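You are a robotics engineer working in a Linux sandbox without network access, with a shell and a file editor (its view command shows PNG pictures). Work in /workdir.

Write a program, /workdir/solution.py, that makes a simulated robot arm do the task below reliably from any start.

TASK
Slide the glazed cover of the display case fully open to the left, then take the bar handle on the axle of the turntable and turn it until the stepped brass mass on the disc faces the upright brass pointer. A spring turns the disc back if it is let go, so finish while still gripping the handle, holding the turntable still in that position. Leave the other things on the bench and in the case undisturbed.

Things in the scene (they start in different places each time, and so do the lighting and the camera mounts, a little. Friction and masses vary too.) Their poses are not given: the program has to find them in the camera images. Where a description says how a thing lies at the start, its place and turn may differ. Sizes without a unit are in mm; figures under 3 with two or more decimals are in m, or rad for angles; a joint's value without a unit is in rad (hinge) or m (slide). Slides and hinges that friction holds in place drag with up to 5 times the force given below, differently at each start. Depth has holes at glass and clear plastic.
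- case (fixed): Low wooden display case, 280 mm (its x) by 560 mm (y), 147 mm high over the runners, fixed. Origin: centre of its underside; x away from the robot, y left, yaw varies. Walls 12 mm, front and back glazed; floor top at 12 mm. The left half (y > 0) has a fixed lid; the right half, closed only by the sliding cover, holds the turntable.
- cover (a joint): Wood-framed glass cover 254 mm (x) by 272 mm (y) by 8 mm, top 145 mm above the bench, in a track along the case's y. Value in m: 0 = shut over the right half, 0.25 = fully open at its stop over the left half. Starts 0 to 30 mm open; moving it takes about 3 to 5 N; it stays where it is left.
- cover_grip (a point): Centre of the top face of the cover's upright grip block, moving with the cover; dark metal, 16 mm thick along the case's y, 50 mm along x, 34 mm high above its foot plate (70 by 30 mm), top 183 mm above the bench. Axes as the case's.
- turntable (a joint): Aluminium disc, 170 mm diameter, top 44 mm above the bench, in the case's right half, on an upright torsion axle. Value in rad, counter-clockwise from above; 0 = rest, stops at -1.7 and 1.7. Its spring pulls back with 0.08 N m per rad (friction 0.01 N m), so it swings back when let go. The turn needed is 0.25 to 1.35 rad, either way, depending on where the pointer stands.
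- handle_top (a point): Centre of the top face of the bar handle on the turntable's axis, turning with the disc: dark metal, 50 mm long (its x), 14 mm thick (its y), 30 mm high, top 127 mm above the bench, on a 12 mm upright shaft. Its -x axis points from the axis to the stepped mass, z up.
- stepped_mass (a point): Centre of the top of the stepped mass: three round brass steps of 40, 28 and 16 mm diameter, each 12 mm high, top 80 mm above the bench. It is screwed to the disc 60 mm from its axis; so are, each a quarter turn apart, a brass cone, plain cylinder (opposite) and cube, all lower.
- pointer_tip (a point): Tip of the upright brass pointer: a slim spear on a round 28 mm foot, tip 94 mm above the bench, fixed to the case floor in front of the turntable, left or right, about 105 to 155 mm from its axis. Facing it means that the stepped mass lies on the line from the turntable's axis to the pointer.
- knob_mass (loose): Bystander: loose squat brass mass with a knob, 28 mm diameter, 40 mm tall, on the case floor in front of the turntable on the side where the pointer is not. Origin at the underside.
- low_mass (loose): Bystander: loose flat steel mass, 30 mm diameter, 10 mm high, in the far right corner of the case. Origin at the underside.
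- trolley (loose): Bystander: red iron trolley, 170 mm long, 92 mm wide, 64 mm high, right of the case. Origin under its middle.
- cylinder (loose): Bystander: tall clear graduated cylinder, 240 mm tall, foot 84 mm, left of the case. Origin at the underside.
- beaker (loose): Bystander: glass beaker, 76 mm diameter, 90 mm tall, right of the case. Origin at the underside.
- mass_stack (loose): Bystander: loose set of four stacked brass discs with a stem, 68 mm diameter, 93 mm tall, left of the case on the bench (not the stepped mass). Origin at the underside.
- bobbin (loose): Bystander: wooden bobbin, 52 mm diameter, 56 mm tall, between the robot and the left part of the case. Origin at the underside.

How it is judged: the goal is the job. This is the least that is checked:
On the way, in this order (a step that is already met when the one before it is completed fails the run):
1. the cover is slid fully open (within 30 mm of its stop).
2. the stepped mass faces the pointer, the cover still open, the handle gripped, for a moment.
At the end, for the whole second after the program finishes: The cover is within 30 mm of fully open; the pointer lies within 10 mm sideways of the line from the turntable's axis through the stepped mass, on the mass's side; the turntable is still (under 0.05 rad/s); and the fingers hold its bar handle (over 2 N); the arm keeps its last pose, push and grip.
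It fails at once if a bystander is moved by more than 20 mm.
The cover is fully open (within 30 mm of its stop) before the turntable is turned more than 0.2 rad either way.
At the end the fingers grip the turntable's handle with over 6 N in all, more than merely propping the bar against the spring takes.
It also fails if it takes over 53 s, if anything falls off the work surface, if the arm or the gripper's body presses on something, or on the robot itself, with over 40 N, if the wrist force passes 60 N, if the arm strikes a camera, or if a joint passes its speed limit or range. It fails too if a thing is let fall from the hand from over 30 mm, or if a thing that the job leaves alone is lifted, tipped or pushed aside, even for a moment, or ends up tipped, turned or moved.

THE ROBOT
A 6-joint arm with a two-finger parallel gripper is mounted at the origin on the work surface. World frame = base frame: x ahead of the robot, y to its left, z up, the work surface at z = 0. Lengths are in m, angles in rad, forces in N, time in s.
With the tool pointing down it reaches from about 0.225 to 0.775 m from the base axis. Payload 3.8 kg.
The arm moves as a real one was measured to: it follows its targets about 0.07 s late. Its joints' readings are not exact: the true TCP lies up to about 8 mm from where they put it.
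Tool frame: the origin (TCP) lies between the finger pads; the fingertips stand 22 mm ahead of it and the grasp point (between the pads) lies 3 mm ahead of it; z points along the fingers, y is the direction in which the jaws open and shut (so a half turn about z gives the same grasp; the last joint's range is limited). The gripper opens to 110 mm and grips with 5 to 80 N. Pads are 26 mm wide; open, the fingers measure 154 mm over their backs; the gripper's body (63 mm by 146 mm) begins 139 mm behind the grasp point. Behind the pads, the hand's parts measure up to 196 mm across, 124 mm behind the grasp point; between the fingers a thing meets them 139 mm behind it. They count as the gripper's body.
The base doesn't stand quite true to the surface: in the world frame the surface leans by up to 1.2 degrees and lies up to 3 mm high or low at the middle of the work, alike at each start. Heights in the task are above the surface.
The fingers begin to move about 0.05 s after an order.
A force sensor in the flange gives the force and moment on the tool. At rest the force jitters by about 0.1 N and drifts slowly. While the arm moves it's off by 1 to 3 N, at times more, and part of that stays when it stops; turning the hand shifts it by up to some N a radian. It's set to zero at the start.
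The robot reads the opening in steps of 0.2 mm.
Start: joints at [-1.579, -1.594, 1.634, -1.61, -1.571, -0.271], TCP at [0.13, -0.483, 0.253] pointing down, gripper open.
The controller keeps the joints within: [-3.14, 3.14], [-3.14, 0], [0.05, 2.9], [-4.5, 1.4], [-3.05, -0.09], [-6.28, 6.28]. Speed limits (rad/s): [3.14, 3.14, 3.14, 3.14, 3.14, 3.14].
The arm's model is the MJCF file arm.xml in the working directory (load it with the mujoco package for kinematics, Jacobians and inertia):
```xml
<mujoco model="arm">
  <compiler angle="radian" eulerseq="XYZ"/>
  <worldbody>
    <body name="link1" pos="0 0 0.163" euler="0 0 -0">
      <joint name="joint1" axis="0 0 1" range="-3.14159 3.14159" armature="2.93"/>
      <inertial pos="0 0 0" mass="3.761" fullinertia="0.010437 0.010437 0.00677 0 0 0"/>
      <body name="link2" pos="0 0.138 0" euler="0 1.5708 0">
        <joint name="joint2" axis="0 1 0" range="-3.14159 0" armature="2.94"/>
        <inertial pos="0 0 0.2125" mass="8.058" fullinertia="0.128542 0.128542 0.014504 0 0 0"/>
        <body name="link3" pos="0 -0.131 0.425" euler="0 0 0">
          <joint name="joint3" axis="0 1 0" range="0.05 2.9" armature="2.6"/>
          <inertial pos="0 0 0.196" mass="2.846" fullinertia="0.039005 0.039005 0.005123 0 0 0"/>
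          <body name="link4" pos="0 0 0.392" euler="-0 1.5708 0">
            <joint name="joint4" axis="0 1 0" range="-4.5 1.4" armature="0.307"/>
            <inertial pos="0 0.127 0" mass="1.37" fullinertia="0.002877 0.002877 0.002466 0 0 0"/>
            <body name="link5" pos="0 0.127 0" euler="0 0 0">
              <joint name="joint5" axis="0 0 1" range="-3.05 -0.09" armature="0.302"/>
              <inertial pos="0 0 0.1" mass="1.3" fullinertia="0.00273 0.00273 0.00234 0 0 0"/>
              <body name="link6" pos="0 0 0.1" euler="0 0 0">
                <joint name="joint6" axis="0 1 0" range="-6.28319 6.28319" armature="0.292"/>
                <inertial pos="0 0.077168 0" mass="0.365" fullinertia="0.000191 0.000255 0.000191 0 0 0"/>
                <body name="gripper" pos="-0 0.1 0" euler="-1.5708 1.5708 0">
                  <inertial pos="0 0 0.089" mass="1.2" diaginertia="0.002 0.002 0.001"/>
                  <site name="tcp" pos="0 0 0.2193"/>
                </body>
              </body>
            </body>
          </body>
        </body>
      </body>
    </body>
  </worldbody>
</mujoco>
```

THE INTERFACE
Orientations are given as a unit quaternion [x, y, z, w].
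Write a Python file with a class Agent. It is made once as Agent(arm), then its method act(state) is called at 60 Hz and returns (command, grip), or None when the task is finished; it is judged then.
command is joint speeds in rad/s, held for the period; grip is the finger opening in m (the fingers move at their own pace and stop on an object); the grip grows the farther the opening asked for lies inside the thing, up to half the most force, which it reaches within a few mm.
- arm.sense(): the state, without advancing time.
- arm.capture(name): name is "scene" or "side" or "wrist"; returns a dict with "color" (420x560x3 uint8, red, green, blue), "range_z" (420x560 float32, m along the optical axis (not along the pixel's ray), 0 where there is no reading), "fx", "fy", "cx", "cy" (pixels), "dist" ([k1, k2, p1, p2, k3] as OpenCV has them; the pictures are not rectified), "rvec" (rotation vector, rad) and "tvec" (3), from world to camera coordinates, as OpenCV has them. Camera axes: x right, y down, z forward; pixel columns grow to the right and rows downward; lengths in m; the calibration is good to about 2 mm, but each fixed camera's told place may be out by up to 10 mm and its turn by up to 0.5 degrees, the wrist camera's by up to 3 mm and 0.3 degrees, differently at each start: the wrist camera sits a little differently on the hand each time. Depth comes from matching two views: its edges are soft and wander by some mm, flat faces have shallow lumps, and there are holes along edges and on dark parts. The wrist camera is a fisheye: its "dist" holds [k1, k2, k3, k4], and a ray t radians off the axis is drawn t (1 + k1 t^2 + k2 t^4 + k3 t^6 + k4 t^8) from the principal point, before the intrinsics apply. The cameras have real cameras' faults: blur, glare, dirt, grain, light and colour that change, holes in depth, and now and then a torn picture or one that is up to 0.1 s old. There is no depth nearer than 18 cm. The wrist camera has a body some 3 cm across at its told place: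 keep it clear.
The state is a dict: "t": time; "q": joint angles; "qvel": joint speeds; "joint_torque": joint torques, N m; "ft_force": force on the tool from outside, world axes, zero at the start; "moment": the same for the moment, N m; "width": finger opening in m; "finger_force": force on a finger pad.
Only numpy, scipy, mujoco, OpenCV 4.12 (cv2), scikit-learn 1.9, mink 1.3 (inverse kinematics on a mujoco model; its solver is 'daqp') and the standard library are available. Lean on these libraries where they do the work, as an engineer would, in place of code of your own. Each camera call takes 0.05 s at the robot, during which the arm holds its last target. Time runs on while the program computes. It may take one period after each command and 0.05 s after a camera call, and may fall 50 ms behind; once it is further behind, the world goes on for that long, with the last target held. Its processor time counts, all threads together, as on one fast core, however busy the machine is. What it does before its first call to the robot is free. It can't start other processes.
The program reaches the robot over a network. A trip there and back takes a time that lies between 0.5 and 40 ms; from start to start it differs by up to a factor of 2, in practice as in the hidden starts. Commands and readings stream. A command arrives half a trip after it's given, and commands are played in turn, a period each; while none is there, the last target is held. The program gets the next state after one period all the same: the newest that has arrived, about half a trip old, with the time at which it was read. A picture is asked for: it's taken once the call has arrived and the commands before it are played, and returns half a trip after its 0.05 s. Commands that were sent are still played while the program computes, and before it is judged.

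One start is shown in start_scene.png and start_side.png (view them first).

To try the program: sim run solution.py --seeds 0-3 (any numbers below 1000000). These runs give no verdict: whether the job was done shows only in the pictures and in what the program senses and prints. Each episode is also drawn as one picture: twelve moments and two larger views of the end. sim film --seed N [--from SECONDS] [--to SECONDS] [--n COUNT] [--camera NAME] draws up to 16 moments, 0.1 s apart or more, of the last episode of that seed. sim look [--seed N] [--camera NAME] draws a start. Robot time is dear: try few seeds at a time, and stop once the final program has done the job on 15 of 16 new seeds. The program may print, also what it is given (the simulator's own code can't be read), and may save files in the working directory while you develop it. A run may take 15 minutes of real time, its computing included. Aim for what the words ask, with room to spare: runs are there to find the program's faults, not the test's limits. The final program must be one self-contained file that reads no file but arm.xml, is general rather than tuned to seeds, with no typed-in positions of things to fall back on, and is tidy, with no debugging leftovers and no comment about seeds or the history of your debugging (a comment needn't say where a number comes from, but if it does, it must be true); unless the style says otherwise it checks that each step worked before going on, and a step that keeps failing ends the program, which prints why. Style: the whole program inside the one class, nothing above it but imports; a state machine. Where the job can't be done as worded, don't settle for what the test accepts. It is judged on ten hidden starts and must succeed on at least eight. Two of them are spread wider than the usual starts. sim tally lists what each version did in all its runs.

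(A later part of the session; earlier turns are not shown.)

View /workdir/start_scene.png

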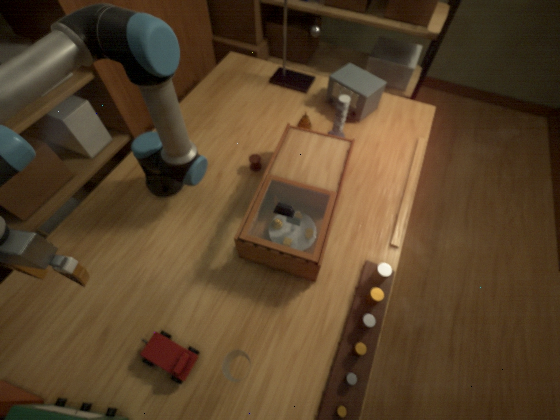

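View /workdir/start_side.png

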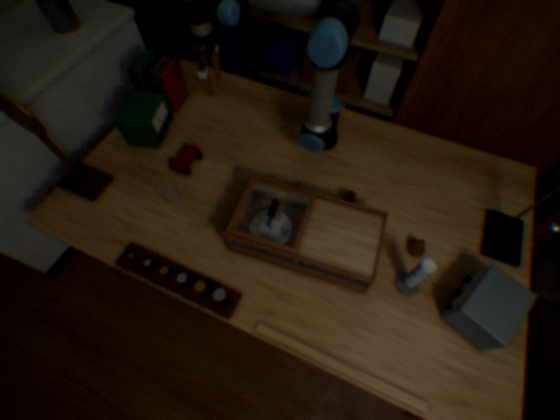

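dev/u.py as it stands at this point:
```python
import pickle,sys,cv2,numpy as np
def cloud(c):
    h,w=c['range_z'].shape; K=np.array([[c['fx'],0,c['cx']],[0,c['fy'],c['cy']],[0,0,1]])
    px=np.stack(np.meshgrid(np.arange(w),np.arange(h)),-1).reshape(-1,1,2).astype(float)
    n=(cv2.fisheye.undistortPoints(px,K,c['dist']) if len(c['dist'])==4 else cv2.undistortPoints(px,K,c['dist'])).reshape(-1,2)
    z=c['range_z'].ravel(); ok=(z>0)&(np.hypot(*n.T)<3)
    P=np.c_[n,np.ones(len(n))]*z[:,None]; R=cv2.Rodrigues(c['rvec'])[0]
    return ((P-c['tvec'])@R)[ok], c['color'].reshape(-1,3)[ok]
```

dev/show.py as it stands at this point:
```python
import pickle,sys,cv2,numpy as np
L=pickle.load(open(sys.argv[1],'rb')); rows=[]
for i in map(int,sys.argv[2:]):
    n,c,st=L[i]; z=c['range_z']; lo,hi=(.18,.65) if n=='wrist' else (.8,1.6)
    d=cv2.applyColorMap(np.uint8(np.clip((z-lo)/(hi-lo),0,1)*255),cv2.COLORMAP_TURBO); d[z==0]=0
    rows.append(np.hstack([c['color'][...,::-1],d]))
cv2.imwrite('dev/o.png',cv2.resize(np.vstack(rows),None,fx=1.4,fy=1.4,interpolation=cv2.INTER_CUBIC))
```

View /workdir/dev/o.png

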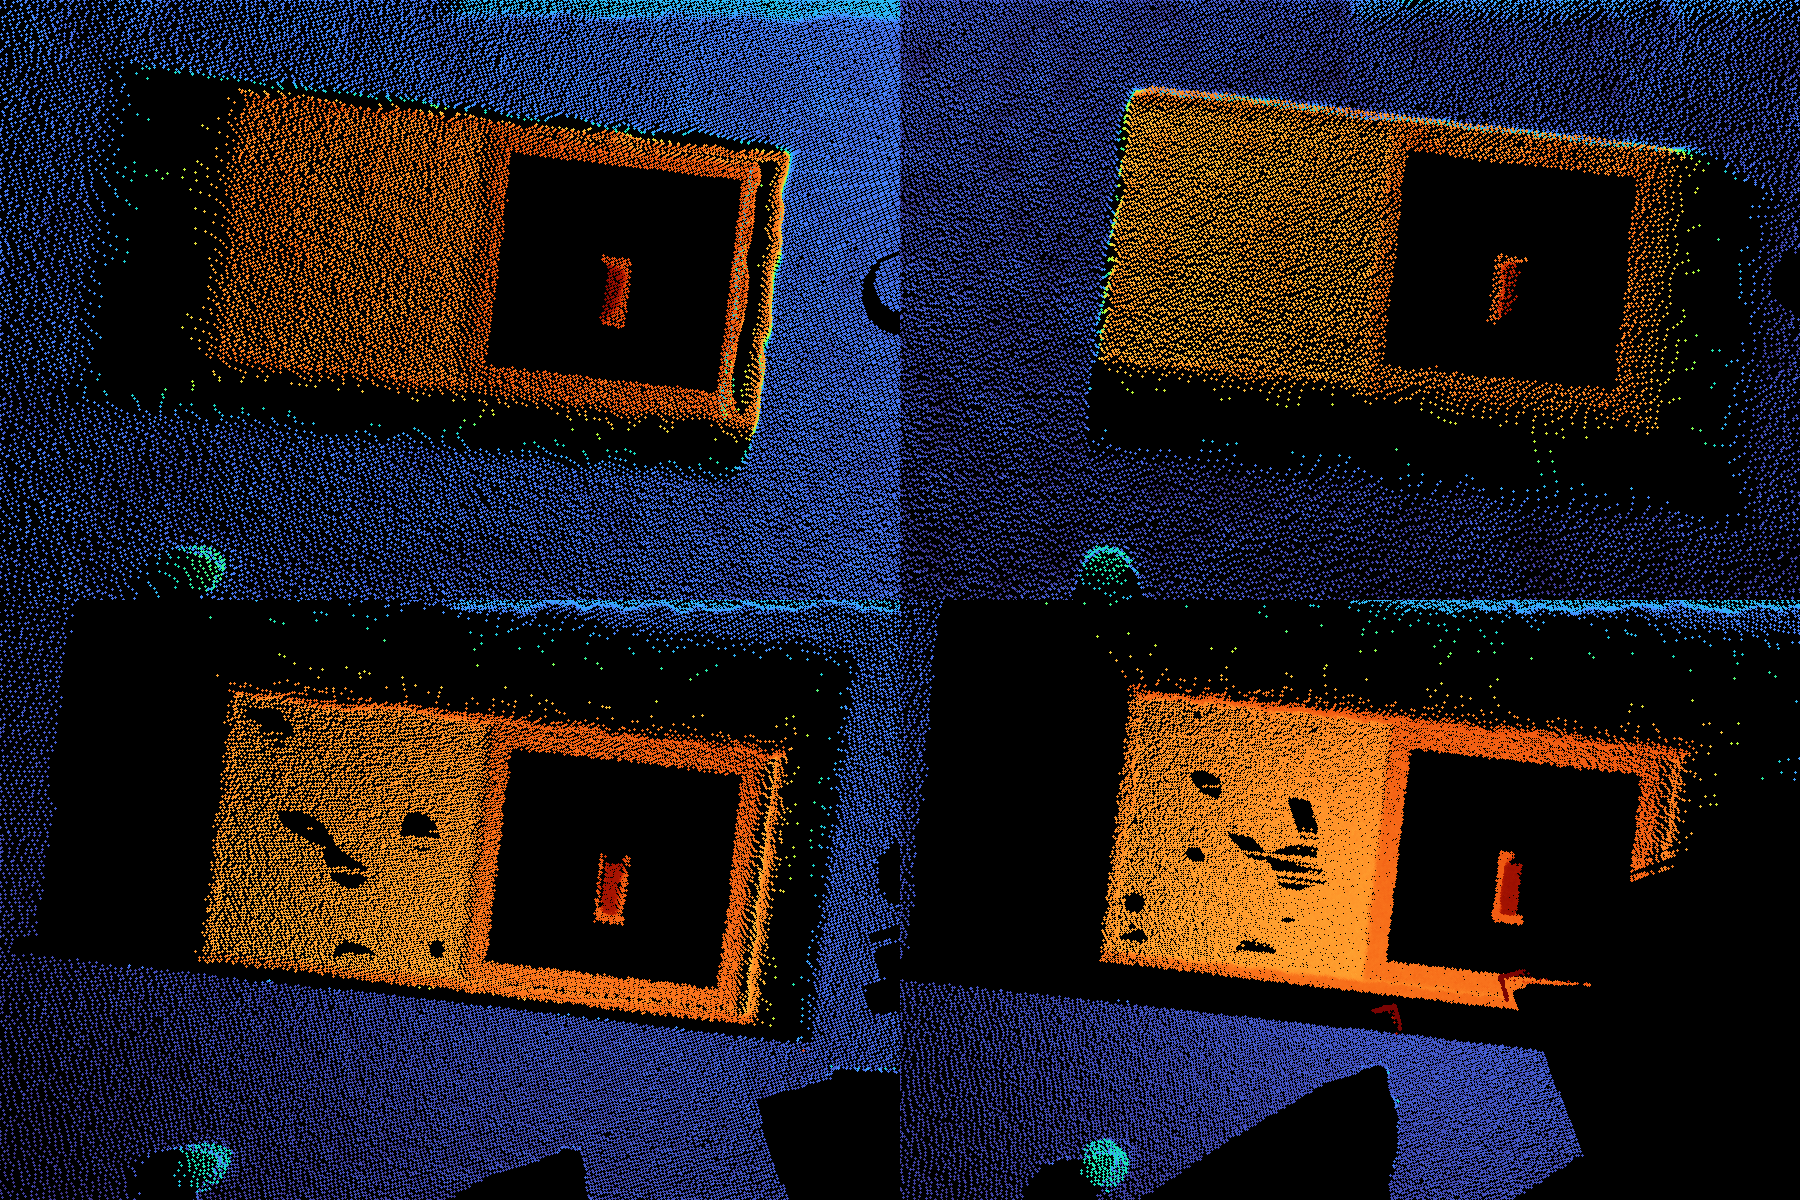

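```bash
cd /workdir; cat > solution.py <<'E'
import cv2
import mink
import mujoco
import numpy as np
from scipy import ndimage
from scipy.spatial.transform import Rotation, Slerp


class Agent:
    DT = 1 / 60
    MAX_TRIES = 3
    FORCE_LIMIT = 45.0

    CASE_SIZE = (0.280, 0.560)
    COVER_TOP = 0.145
    COVER_TRAVEL = 0.25
    GRIP_TOP = 0.183
    GRIP_SIZE = (0.050, 0.016)
    FINGERTIP = 0.022
    TOOL_DOWN = np.diag([1.0, -1.0, -1.0])

    def __init__(self, arm):
        cv2.setNumThreads(1)
        self.arm = arm
        model = mujoco.MjModel.from_xml_path("arm.xml")
        self.target = mink.Configuration(model)
        self.task = mink.FrameTask("tcp", "site", 1.0, 0.5)
        joints = [model.joint(i).name for i in range(model.njnt)]
        self.limits = [mink.ConfigurationLimit(model),
                       mink.VelocityLimit(model, dict.fromkeys(joints, 2.5))]
        self.rays = {}
        self.frame = np.eye(4)
        self.jaws = 0.11
        self.state = "find_case"
        self.running = None
        self.force_zero = np.zeros(3)

    def act(self, state):
        self.now = state
        if self.running is None:
            self.target.update(np.array(state["q"]))
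            self.running = self.find_case()
        while True:
            try:
                return next(self.running), self.jaws
            except StopIteration as end:
                self.state = end.value
            print(self.now['t'], self.state)
            if self.state == "done":
                return None
            self.running = getattr(self, self.state)()

    # States

    def find_case(self):
        yield from self.wait(0.05)
        tops = []
        for name in ("scene", "side"):
            points = self.cloud(self.picture(name))
            bench = self.fit_bench(points)
            tops.append(self.to_frame(bench, points))
        centre, yaw, size = self.fit_case(np.vstack(tops))
        print(centre, yaw, size)
        self.frame = bench @ self.planar(centre, yaw)
        return "find_grip"

    def find_grip(self):
        yield from self.move([0.0, -0.12, 0.30], 0.0, speed=0.45, arc=True)
        yield from self.wait(0.3)
        points = self.cloud(self.picture("wrist"))
        bench = self.fit_bench(points)
        centre, yaw, size = self.fit_case(self.to_frame(bench, points))
        print(centre, yaw, size)
        here = np.linalg.inv(bench) @ self.frame
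        self.frame = bench @ self.planar(here[:2, 3], np.arctan2(here[1, 0], here[0, 0]))
        p = self.to_frame(self.frame, points)
        p = p[(abs(p[:, 0]) < 0.1) & (abs(p[:, 1] + 0.12) < 0.1) & (abs(p[:, 2] - self.GRIP_TOP) < 0.01)]
        self.grip = np.median(p, axis=0)
        print(self.grip, len(p), np.percentile(p, [2, 98], axis=0))
        return "take_grip"

    def take_grip(self):
        self.jaws = 0.06
        x, y, z = self.grip
        yield from self.move([x, y, z + 0.04], 0.0)
        yield from self.wait(0.2)
        self.force_zero = np.array(self.now["ft_force"])
        yield from self.move([x, y, z], 0.0, speed=0.08)
        self.jaws = 0.0
        for _ in range(70):
            yield self.comply(np.zeros(3), 0.0, [1, 1, 1])
        print(self.now["width"], self.now["finger_force"])
        return "slide_cover"

    def slide_cover(self):
        start = self.pose()[0][1]
        speed, drags = 0.0, []
        while self.pose()[0][1] - start < 0.19:
            speed = min(speed + 0.2 * self.DT, 0.08)
            drags.append(-self.force()[1])
            yield self.comply([0, speed, 0], 0.0, [1, 0, 1])
        drag = np.median(drags)
        while self.pose()[0][1] - start < 0.265 and -self.force()[1] < drag + 8:
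            speed = max(speed - 0.2 * self.DT, 0.015)
            yield self.comply([0, speed, 0], 0.0, [1, 0, 1])
        print(drag, start, self.pose())
        for _ in range(30):
            yield self.comply(np.zeros(3), 0.0, [1, 1, 1])
        self.jaws = 0.05
        yield from self.wait(0.5)
        yield from self.move(self.pose()[0] + [0, 0, 0.06], 0.0)
        return "survey"

    def survey(self):
        for p, yaw in [([0.0, -0.14, 0.24], 0.0), ([0.02, -0.14, 0.17], 0.0), ([0.07, -0.14, 0.22], 0.0), ([0.0, -0.14, 0.17], 0.7), ([0.0, -0.14, 0.17], -0.7)]:
            yield from self.move(p, yaw)
            yield from self.wait(0.3)
            self.picture("wrist")
        return "done"

    # Motion

    def pose(self):
        tool = np.linalg.inv(self.frame) @ self.target.get_transform_frame_to_world("tcp", "site").as_matrix()
        return tool[:3, 3], np.arctan2(tool[1, 0], tool[0, 0])

    def force(self):
        return (self.now["ft_force"] - self.force_zero) @ self.frame[:3, :3]

    def tool_pose(self, position, yaw):
        tool = self.planar((0, 0), yaw)
        tool[:3, :3] = tool[:3, :3] @ self.TOOL_DOWN
        tool[:3, 3] = position
        return self.frame @ tool

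    def track(self, tool):
        self.task.set_target(mink.SE3.from_matrix(tool))
        speeds = mink.solve_ik(self.target, [self.task], self.DT, "daqp", damping=1e-6, limits=self.limits)
        self.target.integrate_inplace(speeds, self.DT)
        return speeds

    def wait(self, seconds):
        for _ in range(round(seconds / self.DT)):
            yield np.zeros(6)

    def move(self, position, yaw, speed=0.25, arc=False):
        start = self.target.get_transform_frame_to_world("tcp", "site").as_matrix()
        goal = self.tool_pose(position, yaw)
        turns = Rotation.from_matrix([start[:3, :3], goal[:3, :3]])
        angle = (turns[1] * turns[0].inv()).magnitude()
        shift = goal[:3, 3] - start[:3, 3]
        steps = int(max(0.4, 1.5 * np.linalg.norm(shift) / speed, angle / 0.9) / self.DT)
        u = np.arange(1, steps + 1) / steps
        shares = u ** 3 * (10 - 15 * u + 6 * u ** 2)
        for share, turn in zip(shares, Slerp([0, 1], turns)(np.clip(shares, 0, 1)).as_matrix()):
            tool = np.eye(4)
            tool[:3, :3], tool[:3, 3] = turn, start[:3, 3] + share * shift
            yield self.track(tool)

    def comply(self, velocity, turn_rate, soft):
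        force = self.force()
        excess = force - np.clip(force, -3.0, 3.0)
        give = np.clip(0.0004 * excess, -0.02, 0.02) * soft
        position, yaw = self.pose()
        return self.track(self.tool_pose(position + (velocity + give) * self.DT, yaw + turn_rate * self.DT))

    # Vision

    def picture(self, name):
        shots = [self.arm.capture(name) for _ in range(3)]
        depths = np.sort([s["range_z"] for s in shots], axis=0)
        return dict(shots[-1], name=name, range_z=depths[1],
                    color=np.sort([s["color"] for s in shots], axis=0)[1])

    def cloud(self, shot):
        name = shot["name"]
        if name not in self.rays:
            rows, cols = shot["range_z"].shape
            pixels = np.dstack(np.meshgrid(np.arange(cols), np.arange(rows))).reshape(-1, 1, 2).astype(float)
            matrix = np.array([[shot["fx"], 0, shot["cx"]], [0, shot["fy"], shot["cy"]], [0, 0, 1]])
            undistort = cv2.fisheye.undistortPoints if name == "wrist" else cv2.undistortPoints
            flat = undistort(pixels, matrix, np.asarray(shot["dist"])).reshape(-1, 2)
            self.rays[name] = np.c_[flat, np.ones(len(flat))]
        rays, depth = self.rays[name], shot["range_z"].ravel()
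        valid = (depth > 0) & (np.hypot(rays[:, 0], rays[:, 1]) < 2.5)
        return (rays[valid] * depth[valid, None] - shot["tvec"]) @ Rotation.from_rotvec(shot["rvec"]).as_matrix()

    @staticmethod
    def planar(origin, yaw):
        frame = np.eye(4)
        frame[:3, :3] = Rotation.from_euler("z", yaw).as_matrix()
        frame[:2, 3] = origin
        return frame

    @staticmethod
    def to_frame(frame, points):
        return (points - frame[:3, 3]) @ frame[:3, :3]

    @staticmethod
    def fit_bench(points):
        near = points[(np.hypot(points[:, 0], points[:, 1]) < 1.0) & (points[:, 0] > 0.1)][::5]
        basis = np.c_[near[:, :2], np.ones(len(near))]
        plane = np.zeros(3)
        for band in (0.04, 0.02, 0.01, 0.005, 0.004):
            on = abs(near[:, 2] - basis @ plane) < band
            plane = np.linalg.lstsq(basis[on], near[on, 2], rcond=None)[0]
        frame = np.eye(4)
        frame[:3, :3] = Rotation.from_rotvec([plane[1], -plane[0], 0]).as_matrix()
        frame[2, 3] = plane[2]
        return frame

    def fit_case(self, points):
        cell = 0.006
        top = points[(abs(points[:, 2] - 0.14) < 0.018) & (abs(points[:, :2]).max(axis=1) < 1.1), :2]
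        index = ((top + 1.2) / cell).astype(int)
        grid = np.zeros((400, 400), np.uint8)
        grid[index[:, 0], index[:, 1]] = 1
        grid = cv2.morphologyEx(grid, cv2.MORPH_CLOSE, np.ones((2, 2), np.uint8))
        grid = ndimage.binary_opening(ndimage.binary_fill_holes(grid), np.ones((3, 3)))
        labels, count = ndimage.label(grid)
        best = None
        for label in range(1, count + 1):
            part = top[labels[index[:, 0], index[:, 1]] == label]
            if len(part) < 500:
                continue
            centre, size, degrees = cv2.minAreaRect(part.astype(np.float32))
            yaw = np.radians(degrees) + (np.pi / 2 if size[0] > size[1] else 0)
            yaw = (yaw + np.pi / 2) % np.pi - np.pi / 2
            error = abs(np.sort(size) - self.CASE_SIZE).max()
            if best is None or error < best[0]:
                best = error, np.array(centre), yaw, np.sort(size)
        return best[1:]
E
cat > dev/wrap.py <<'E'

import pickle as _pk, os as _os, time as _time
_Base=Agent
class _Arm:
    def __init__(s,arm,o): s.arm=arm; s.o=o
    def sense(s): return s.arm.sense()
    def capture(s,n):
        c=s.arm.capture(n); s.o._pics.append((n,c,dict(s.o.now,frame=s.o.frame.copy(),state=s.o.state,qt=s.o.target.q))); return c
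class Agent(_Base):
    def __init__(s,arm):
        s._pics=[]; s._tr=[]; super().__init__(_Arm(arm,s))
    def act(s,st):
        r=None
        try:
            r=super().act(st)
            s._tr.append(dict(st,state=s.state,qt=s.target.q,f=s.force(),pose=s.pose(),jaws=s.jaws))
        finally:
            if r is None:
                if s.state=='done': s.arm.capture('wrist')
                k=len([f for f in _os.listdir('dev/data') if f[0]=='p'])
                _pk.dump(s._pics,open(f'dev/data/p{k}.pkl','wb')); _pk.dump(s._tr,open(f'dev/data/t{k}.pkl','wb')); print('log',k)
        return r
E
cat > dev/go.sh <<'E'
cd /workdir; cat solution.py dev/wrap.py > dev/logged.py; sim run dev/logged.py --seeds $1
E
cat > dev/t0.py <<'E'
import sys; sys.path.insert(0,'.')
from u import *
from solution import Agent
a=Agent(None); L=pickle.load(open('dev/data/p0.pkl','rb'))
for n,c,st in L:
    P=a.cloud(dict(c,name=n)); b=a.fit_bench(P)
    print(n,b[:3,2].round(4),b[2,3].round(4),end=' ')
    try: print(a.fit_case(a.to_frame(b,P)))
    except Exception as e: print(e)
    if n=='wrist':
        a.target.update(st['q']); T=a.target.get_transform_frame_to_world('tcp','site').as_matrix()
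        R=cv2.Rodrigues(c['rvec'])[0]; print('   cam',a.to_frame(T,-R.T@c['tvec']).round(4),cv2.Rodrigues(R@T[:3,:3])[0].ravel().round(4))
E
python dev/t0.py
```

```text
scene [-8.6e-03 -6.0e-04  1.0e+00] 0.0061 (array([ 0.59252679, -0.04184631]), np.float64(-0.11344959717293968), array([0.28023839, 0.56271344]))
side [-0.0079  0.002   1.    ] -0.0035 (array([ 0.5927031 , -0.04264614]), np.float64(-0.11832411407416643), array([0.28869489, 0.56123167]))
wrist [-0.0176  0.0159  0.9997] -0.0089 (array([ 0.60009116, -0.21703091]), np.float64(1.471532589800482), array([0.22021818, 0.24910478]))
   cam [-0.0675  0.0249 -0.1998] [ 0.1645 -0.1656  1.565 ]
scene [-9.3e-03 -5.0e-04  1.0e+00] 0.0059 (array([ 0.59169555, -0.04160705]), np.float64(-0.11354919939770802), array([0.28211042, 0.56363589]))
side [-0.0074  0.0016  1.    ] -0.0034 (array([ 0.59305346, -0.03954986]), np.float64(-0.11277262162384183), array([0.28866002, 0.55310172]))
wrist [-0.0214  0.0114  0.9997] -0.0085 (array([ 0.60565662, -0.04473659]), np.float64(-0.11690012183930065), array([0.29270291, 0.56276852]))
   cam [-0.0675  0.0249 -0.1998] [ 0.1645 -0.1656  1.565 ]
wrist [-0.0214  0.0114  0.9997] -0.0085 (array([ 0.60704172, -0.0456835 ]), np.float64(-0.11497718637420906), array([0.29553956, 0.56350577]))
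   cam [-0.0675  0.0249 -0.1998] [ 0.1645 -0.1656  1.565 ]
wrist [-0.0232  0.009   0.9997] -0.0084 (array([ 0.60677201, -0.04589716]), np.float64(-0.1111154696355392), array([0.29481244, 0.56433785]))
   cam [-0.0675  0.0249 -0.1998] [ 0.1645 -0.1656  1.565 ]
wrist [-0.0232  0.0089  0.9997] -0.0084 (array([ 0.60691798, -0.04472598]), np.float64(-0.1130996578057033), array([0.29474929, 0.56771636]))
   cam [-0.0675  0.0249 -0.1998] [ 0.1645 -0.1656  1.565 ]
wrist [-0.0236  0.009   0.9997] -0.0082 (array([ 0.60737193, -0.04787293]), np.float64(-0.11090121832584288), array([0.29737815, 0.56706911]))
   cam [-0.0675  0.0249 -0.1998] [ 0.1645 -0.1656  1.565 ]
wrist [-0.0243  0.009   0.9997] -0.0084 (array([ 0.60832548, -0.04390153]), np.float64(-0.11703794042571225), array([0.29694134, 0.56998891]))
   cam [-0.0675  0.0249 -0.1998] [ 0.1645 -0.1656  1.565 ]
```

```bash
cd /workdir; bash dev/go.sh 0
```

```text
seed 0: ran (20.57 s, 0.14 s of it while the program computed)
  peaks (forces smoothed over 0.04 s; joint_speed as a share of its limit): {'wrist_N': 21.22, 'joint_speed': 0.79}
  printed:
    [ 0.59197378 -0.04104328] -0.11921107987521662 [0.29085466 0.5649879 ]
    0.05 find_grip
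    [ 0.55145395 -0.03996173] -0.1302315067820743 [0.17036179 0.55716079]
    [-0.00540098 -0.12475899  0.18305062] 261 [[-0.02867696 -0.13268305  0.1747564 ]
     [ 0.01809    -0.11684939  0.1845335 ]]
    2.9 take_grip
    0.013888 40.001983051843126
    5.6 slide_cover
    11.314738540055288 -0.12466711108633785 (array([-0.00632214,  0.11511402,  0.18486933]), np.float64(1.7433385748571989e-06))
    12.2167 survey
    18.9917 done
    log 1
seed 0 drawn, picture: /workdir/pics/film_2_0.png
1 run
```

```bash
cd /workdir; python dev/show.py dev/data/p1.pkl 6 9 12; cp dev/o.png dev/o1.png;  python dev/show.py dev/data/p1.pkl 15 18 21; python -c "import matplotlib" ; cat > dev/tr.py <<'E'
import pickle,sys,numpy as np
np.set_printoptions(precision=1,suppress=True,linewidth=200)
T=pickle.load(open(f'dev/data/t{sys.argv[1]}.pkl','rb')); a,b,k=float(sys.argv[2]),float(sys.argv[3]),int(sys.argv[4])
for s in [s for s in T if a<=s['t']<=b][::k]: print(f"{s['t']:.2f} {s['state']:12s}",s['pose'][0]*1000,f"{s['pose'][1]:.3f}",s['f'],f"mz {s['moment'][2]:.3f} w {s['width']*1000:.1f} ff {s['finger_force']:.1f}",(s['qt']-s['q'])*1000)
E
python dev/tr.py 1 2.5 13 8
```

View /workdir/dev/o1.png

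View /workdir/dev/o.png

```text
2.50 find_grip    [  -0.2 -120.2  300. ] 0.001 [ 4.9 -8.6 -1. ] mz -0.066 w 110.0 ff 0.0 [ 2.5  2.7 -3.8  1.1 -0.1  9.6]
2.63 find_grip    [  -0. -120.  300.] 0.000 [ 4.7 -8.4 -0.2] mz -0.061 w 110.0 ff 0.0 [-0.1 -0.  -0.1  0.1 -0.   0.4]
2.77 find_grip    [  -0. -120.  300.] 0.000 [ 5.1 -8.4 -0.6] mz -0.058 w 110.0 ff 0.0 [-0. -0.  0. -0.  0. -0.]
2.90 take_grip    [   6.7 -123.4  294.9] -0.000 [ 5.2 -8.9 -0.8] mz -0.070 w 110.0 ff 0.0 [-0.  -0.   0.1 -0.1 -0.  -0. ]
3.18 take_grip    [   3.9 -123.7  278.5] -0.000 [ 5.3 -9.3  2.4] mz -0.061 w 90.0 ff 0.0 [ -1.5  -9.9  46.6 -39.5  -0.4  -1.5]
3.32 take_grip    [  -2.7 -124.4  239.5] -0.000 [  6.2 -10.4   0.5] mz -0.065 w 62.0 ff 0.0 [ -2.7 -11.5  72.5 -66.7  -0.6  -2.7]
3.45 take_grip    [  -5.4 -124.8  223.1] -0.000 [ 3.5 -8.4 -2.1] mz -0.070 w 60.0 ff 0.0 [ -0.8  -2.5  17.  -18.8  -0.1  -0.8]
3.58 take_grip    [  -5.4 -124.8  223.1] -0.000 [ 4.6 -8.4 -0.3] mz -0.079 w 60.0 ff 0.0 [ 0.  -0.2 -0.3 -0.5  0.  -0. ]
3.72 take_grip    [  -5.4 -124.8  222.9] -0.000 [-0.2  0.1 -0.2] mz -0.082 w 60.0 ff 0.0 [ 0.   0.   0.2 -0.3 -0.  -0. ]
3.85 take_grip    [  -5.4 -124.8  219.1] -0.000 [ 0.  -0.7  1.1] mz -0.055 w 60.0 ff 0.0 [ 0.   1.   6.2 -6.8 -0.  -0. ]
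3.98 take_grip    [  -5.4 -124.8  208.8] -0.000 [-0.4 -0.1  1.7] mz -0.065 w 60.0 ff 0.0 [ -0.    2.5  13.7 -15.6  -0.   -0. ]
4.12 take_grip    [  -5.4 -124.8  195.7] -0.000 [ 1.1 -1.4  0.6] mz -0.066 w 60.0 ff 0.0 [  0.    3.2  15.  -18.   -0.   -0. ]
4.25 take_grip    [  -5.4 -124.8  186.1] -0.000 [ 0.9 -0.9  0.7] mz -0.075 w 60.0 ff 0.0 [  0.    2.3   9.5 -12.1  -0.   -0. ]
4.38 take_grip    [  -5.4 -124.8  183.1] -0.000 [-0.8 -0.6 -0.6] mz -0.060 w 60.0 ff 0.0 [ 0.   0.4  2.1 -2.9 -0.  -0. ]
4.52 take_grip    [  -5.4 -124.8  183.1] -0.000 [-0.  -0.4  0.2] mz -0.080 w 55.1 ff 0.0 [ 0.  -0.1 -0.  -0.1 -0.  -0. ]
4.65 take_grip    [  -5.4 -124.7  183.1] 0.000 [-0.1  1.1 -0.5] mz -0.027 w 13.9 ff 40.0 [-0.  -0.  -0.  -0.4 -0.9  0.1]
4.78 take_grip    [  -5.4 -124.7  183.1] 0.000 [-0.2  2.1  0.1] mz -0.034 w 13.9 ff 40.0 [-0.3  0.  -0.1 -0.3 -0.7 -0. ]
4.92 take_grip    [  -5.4 -124.7  183.1] 0.000 [0.1 2.5 0.5] mz -0.032 w 13.9 ff 40.0 [-0.3  0.  -0.1 -0.3 -0.7  0. ]
5.05 take_grip    [  -5.4 -124.7  183.1] 0.000 [-0.4  2.1  0.6] mz -0.040 w 13.9 ff 40.0 [-0.2  0.  -0.1 -0.3 -0.7  0. ]
5.18 take_grip    [  -5.4 -124.7  183.1] 0.000 [0.  2.4 0.2] mz -0.018 w 13.9 ff 40.0 [-0.2  0.  -0.1 -0.3 -0.7  0. ]
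5.32 take_grip    [  -5.4 -124.7  183.1] 0.000 [-0.4  2.   0.4] mz -0.029 w 13.9 ff 40.0 [-0.2  0.  -0.1 -0.3 -0.7  0. ]
5.45 take_grip    [  -5.4 -124.7  183.1] 0.000 [-0.2  2.2  0.5] mz -0.033 w 13.9 ff 40.0 [-0.2  0.  -0.1 -0.3 -0.7  0. ]
5.58 take_grip    [  -5.4 -124.7  183.1] 0.000 [-0.1  2.1  0.3] mz -0.025 w 13.9 ff 40.0 [-0.3  0.  -0.1 -0.3 -0.7  0. ]
5.72 slide_cover  [  -5.4 -122.7  183.1] 0.000 [ 0.7 -3.3 -1.5] mz -0.054 w 13.9 ff 40.0 [ 2.4 -0.6  0.6 -0.1 -0.1  2.4]
5.85 slide_cover  [  -5.4 -117.1  183. ] 0.000 [  1.6 -11.3  -2.8] mz -0.034 w 13.9 ff 40.0 [ 6.6 -1.5  1.6  0.8  2.2  5.7]
5.98 slide_cover  [  -5.4 -108.   183. ] 0.000 [  0.9 -11.1  -1. ] mz -0.034 w 13.9 ff 40.0 [10.2 -1.9  2.3  0.6  2.2  9. ]
6.12 slide_cover  [ -5.4 -97.3 183. ] 0.000 [ -0.1 -11.2  -1.1] mz -0.055 w 13.9 ff 40.0 [11.1 -1.7  2.2  0.4  2.2 10. ]
6.25 slide_cover  [ -5.4 -86.7 183. ] 0.000 [ -1.4 -11.5   0.4] mz -0.055 w 13.9 ff 40.0 [11.1 -1.4  1.9  0.3  2.3 10.1]
6.38 slide_cover  [ -5.5 -76.  183. ] 0.000 [ -1.4 -11.8   1.7] mz -0.081 w 13.9 ff 40.0 [11.2 -1.   1.7  0.2  2.4 10.2]
6.52 slide_cover  [ -5.5 -65.3 183. ] 0.000 [ -3.  -12.2   2.1] mz -0.070 w 13.9 ff 40.0 [11.3 -0.6  1.4  0.1  2.5 10.2]
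6.65 slide_cover  [ -5.5 -54.7 183.1] 0.000 [ -2.3 -11.5   3.4] mz -0.071 w 13.9 ff 40.0 [11.3 -0.2  1.1  0.1  2.5 10.3]
6.78 slide_cover  [ -5.5 -44.  183.1] 0.000 [ -4.2 -12.    4.4] mz -0.094 w 13.9 ff 40.0 [11.4  0.   0.8  0.   2.6 10.4]
6.92 slide_cover  [ -5.6 -33.3 183.2] 0.000 [ -4.6 -11.4   5.4] mz -0.082 w 13.9 ff 40.0 [11.4  0.3  0.4  0.1  2.6 10.4]
7.05 slide_cover  [ -5.6 -22.7 183.3] 0.000 [ -3.5 -12.1   5.1] mz -0.106 w 13.9 ff 40.0 [11.5  0.6  0.1  0.   2.6 10.5]
7.18 slide_cover  [ -5.7 -12.  183.4] 0.000 [ -3.8 -10.7   4.8] mz -0.104 w 13.9 ff 40.0 [11.5  0.9 -0.3  0.1  2.6 10.5]
7.32 slide_cover  [ -5.7  -1.3 183.5] 0.000 [ -3.5 -11.5   4.9] mz -0.100 w 13.9 ff 40.0 [11.5  1.1 -0.6  0.   2.6 10.5]
7.45 slide_cover  [ -5.8   9.3 183.6] 0.000 [ -3.6 -11.2   4.4] mz -0.120 w 13.9 ff 40.0 [11.5  1.4 -0.9  0.   2.5 10.5]
7.58 slide_cover  [ -5.8  20.  183.7] 0.000 [ -2.9 -11.2   4.2] mz -0.104 w 13.9 ff 40.0 [11.5  1.7 -1.2  0.   2.5 10.6]
7.72 slide_cover  [ -5.9  30.7 183.8] 0.000 [ -3.7 -10.9   4.7] mz -0.114 w 13.9 ff 40.0 [11.5  1.9 -1.5 -0.   2.5 10.6]
7.85 slide_cover  [ -5.9  41.3 183.9] 0.000 [ -3.1 -11.3   5.4] mz -0.121 w 13.9 ff 40.0 [11.5  2.2 -1.9  0.1  2.5 10.6]
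7.98 slide_cover  [ -6.  52. 184.] 0.000 [ -4.5 -11.9   5. ] mz -0.122 w 13.9 ff 40.0 [11.5  2.4 -2.2  0.1  2.5 10.6]
8.12 slide_cover  [ -6.   62.7 184.1] 0.000 [ -4.3 -11.3   5.3] mz -0.123 w 13.9 ff 40.1 [11.5  2.7 -2.5  0.1  2.5 10.6]
8.25 slide_cover  [ -6.1  72.2 184.2] 0.000 [ -3.6 -11.9   5.1] mz -0.131 w 13.9 ff 40.1 [ 9.7  2.5 -2.3  0.1  2.5  8.8]
8.38 slide_cover  [ -6.1  78.2 184.3] 0.000 [ -4.  -10.8   4.9] mz -0.108 w 13.9 ff 40.1 [ 6.1  1.7 -1.5 -0.1  2.5  5.3]
8.52 slide_cover  [ -6.2  80.9 184.4] 0.000 [ -3.  -10.5   3.6] mz -0.127 w 13.9 ff 40.1 [ 3.   1.  -0.6 -0.2  2.5  2.3]
8.65 slide_cover  [ -6.2  82.9 184.4] 0.000 [ -3.  -11.8   3.5] mz -0.103 w 13.9 ff 40.1 [ 2.8  0.9 -0.5 -0.3  2.6  2. ]
8.78 slide_cover  [ -6.2  84.9 184.5] 0.000 [ -2.3 -10.8   3.5] mz -0.121 w 13.9 ff 40.1 [ 2.9  0.9 -0.6 -0.3  2.6  2. ]
8.92 slide_cover  [ -6.2  86.9 184.5] 0.000 [ -3.3 -11.1   4. ] mz -0.113 w 13.9 ff 40.1 [ 2.9  0.9 -0.6 -0.4  2.6  2. ]
9.05 slide_cover  [ -6.2  88.9 184.5] 0.000 [ -3.5 -12.    3. ] mz -0.101 w 13.9 ff 40.1 [ 2.9  0.9 -0.6 -0.3  2.6  2. ]
9.18 slide_cover  [ -6.2  90.9 184.6] 0.000 [ -2.9 -11.3   3.8] mz -0.089 w 13.9 ff 40.1 [ 2.9  0.9 -0.6 -0.3  2.5  2. ]
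9.32 slide_cover  [ -6.2  92.9 184.6] 0.000 [ -2.7 -11.    3.4] mz -0.111 w 13.9 ff 40.1 [ 2.9  0.9 -0.6 -0.3  2.5  2. ]
9.45 slide_cover  [ -6.2  94.9 184.6] 0.000 [ -3.  -11.1   3.3] mz -0.110 w 13.9 ff 40.1 [ 2.9  0.9 -0.6 -0.4  2.5  2. ]
9.58 slide_cover  [ -6.2  96.9 184.6] 0.000 [ -3.2 -11.3   3.7] mz -0.109 w 13.9 ff 40.1 [ 2.9  0.9 -0.7 -0.4  2.5  2. ]
9.72 slide_cover  [ -6.2  98.9 184.6] 0.000 [ -3.3 -11.8   3. ] mz -0.128 w 13.9 ff 40.1 [ 2.9  0.9 -0.7 -0.4  2.5  2. ]
9.85 slide_cover  [ -6.2 100.9 184.7] 0.000 [ -2.5 -11.1   4.2] mz -0.123 w 13.9 ff 40.1 [ 2.9  0.9 -0.7 -0.4  2.5  2. ]
9.98 slide_cover  [ -6.3 102.9 184.7] 0.000 [ -3.3 -11.5   3.4] mz -0.123 w 13.9 ff 40.1 [ 2.9  0.9 -0.7 -0.4  2.5  2. ]
10.12 slide_cover  [ -6.3 104.9 184.7] 0.000 [ -2.2 -10.7   3.4] mz -0.105 w 13.9 ff 40.1 [ 2.9  0.9 -0.7 -0.4  2.5  2. ]
10.25 slide_cover  [ -6.3 106.9 184.7] 0.000 [ -3.4 -11.2   3.6] mz -0.125 w 13.9 ff 40.1 [ 2.9  1.  -0.7 -0.4  2.5  2. ]
10.38 slide_cover  [ -6.3 108.9 184.8] 0.000 [ -3.4 -11.1   3.5] mz -0.115 w 13.9 ff 40.1 [ 2.9  1.  -0.7 -0.4  2.5  2. ]
10.52 slide_cover  [ -6.3 110.9 184.8] 0.000 [ -3.3 -10.6   3.2] mz -0.103 w 13.9 ff 40.1 [ 2.9  1.  -0.8 -0.5  2.5  2. ]
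10.65 slide_cover  [ -6.3 112.9 184.8] 0.000 [ -2.5 -11.2   3.9] mz -0.105 w 13.9 ff 40.1 [ 2.9  1.  -0.8 -0.4  2.5  2. ]
10.78 slide_cover  [ -6.3 114.9 184.9] 0.000 [ -3.9 -17.9   3.7] mz -0.135 w 13.9 ff 40.1 [ 3.1  0.9 -0.8 -0.6  3.6  1.9]
10.92 slide_cover  [ -6.4 114.3 184.9] 0.000 [ -3.4 -19.9   3.3] mz -0.151 w 13.9 ff 40.1 [ 1.  -0.1  0.3 -0.9  5.4 -0.7]
11.05 slide_cover  [ -6.4 113.5 184.9] 0.000 [ -2.4 -14.8   2.3] mz -0.115 w 13.9 ff 40.0 [ 0.8 -0.   0.2 -0.7  4.  -0.7]
11.18 slide_cover  [ -6.4 113.  184.9] 0.000 [ -2.1 -11.4   1.6] mz -0.099 w 13.9 ff 40.0 [ 0.7  0.   0.2 -0.5  3.  -0.5]
11.32 slide_cover  [ -6.4 112.6 184.9] 0.000 [-2.1 -9.4  1.1] mz -0.104 w 13.9 ff 40.0 [ 0.6  0.1  0.1 -0.4  2.3 -0.3]
11.45 slide_cover  [ -6.4 112.6 184.9] 0.000 [-0.1 -0.5 -0.5] mz -0.064 w 33.8 ff 0.0 [ 0.3  0.1  0.  -0.   0.1 -0. ]
11.58 slide_cover  [ -6.4 112.6 184.9] 0.000 [ 0.2 -0.7 -0.4] mz -0.067 w 49.1 ff 0.0 [ 0.  0.  0. -0.  0. -0.]
11.72 slide_cover  [ -6.4 112.6 184.9] 0.000 [-0.1 -0.5 -0.3] mz -0.068 w 50.0 ff 0.0 [ 0.  0.  0. -0.  0. -0.]
11.85 slide_cover  [ -6.4 112.6 185.9] 0.000 [ 0.  -0.7 -0.1] mz -0.076 w 50.0 ff 0.0 [ 0.  -0.5 -1.9  2.4  0.   0. ]
11.98 slide_cover  [ -6.4 112.6 210.2] 0.000 [ 0.5 -0.9 -3.2] mz -0.080 w 50.0 ff 0.0 [  0.3  -7.7 -35.2  40.5  -0.    0.3]
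12.12 slide_cover  [ -6.4 112.6 241. ] 0.000 [ 0.9 -0.8  1.3] mz -0.070 w 50.0 ff 0.0 [  0.3  -3.8 -34.2  37.6  -0.    0.3]
12.25 survey       [ -6.4 112.6 244.9] -0.000 [-0.1  0.6  2.2] mz -0.067 w 50.0 ff 0.0 [-0.2  0.7 -0.9  2.8  0.  -0.1]
12.38 survey       [ -6.3 108.8 244.8] -0.000 [-0.8  0.9  0.3] mz -0.055 w 50.0 ff 0.0 [-4.9 -1.4  2.  -0.3  0.  -4.8]
12.52 survey       [ -5.9  95.8 244.6] -0.000 [ 0.   2.  -0.5] mz -0.065 w 50.0 ff 0.0 [-14.9  -4.3   5.3  -1.2   0.3 -14.5]
12.65 survey       [ -5.3  71.4 244.1] -0.000 [0.5 1.5 0.6] mz -0.070 w 50.0 ff 0.0 [-26.2  -6.2   7.7  -1.8   0.6 -25.7]
12.78 survey       [ -4.5  37.3 243.4] -0.000 [-0.9  0.9  0.7] mz -0.075 w 50.0 ff 0.0 [-35.6  -5.9   7.4  -1.8   1.  -35.1]
12.92 survey       [ -3.5  -3.2 242.7] -0.000 [ 0.  -0.6 -0.6] mz -0.050 w 50.0 ff 0.0 [-40.7  -3.    4.1  -1.3   1.2 -40.3]
Traceback (most recent call last):
  File "<string>", line 1, in <module>
    import matplotlib
ModuleNotFoundError: No module named 'matplotlib'
```

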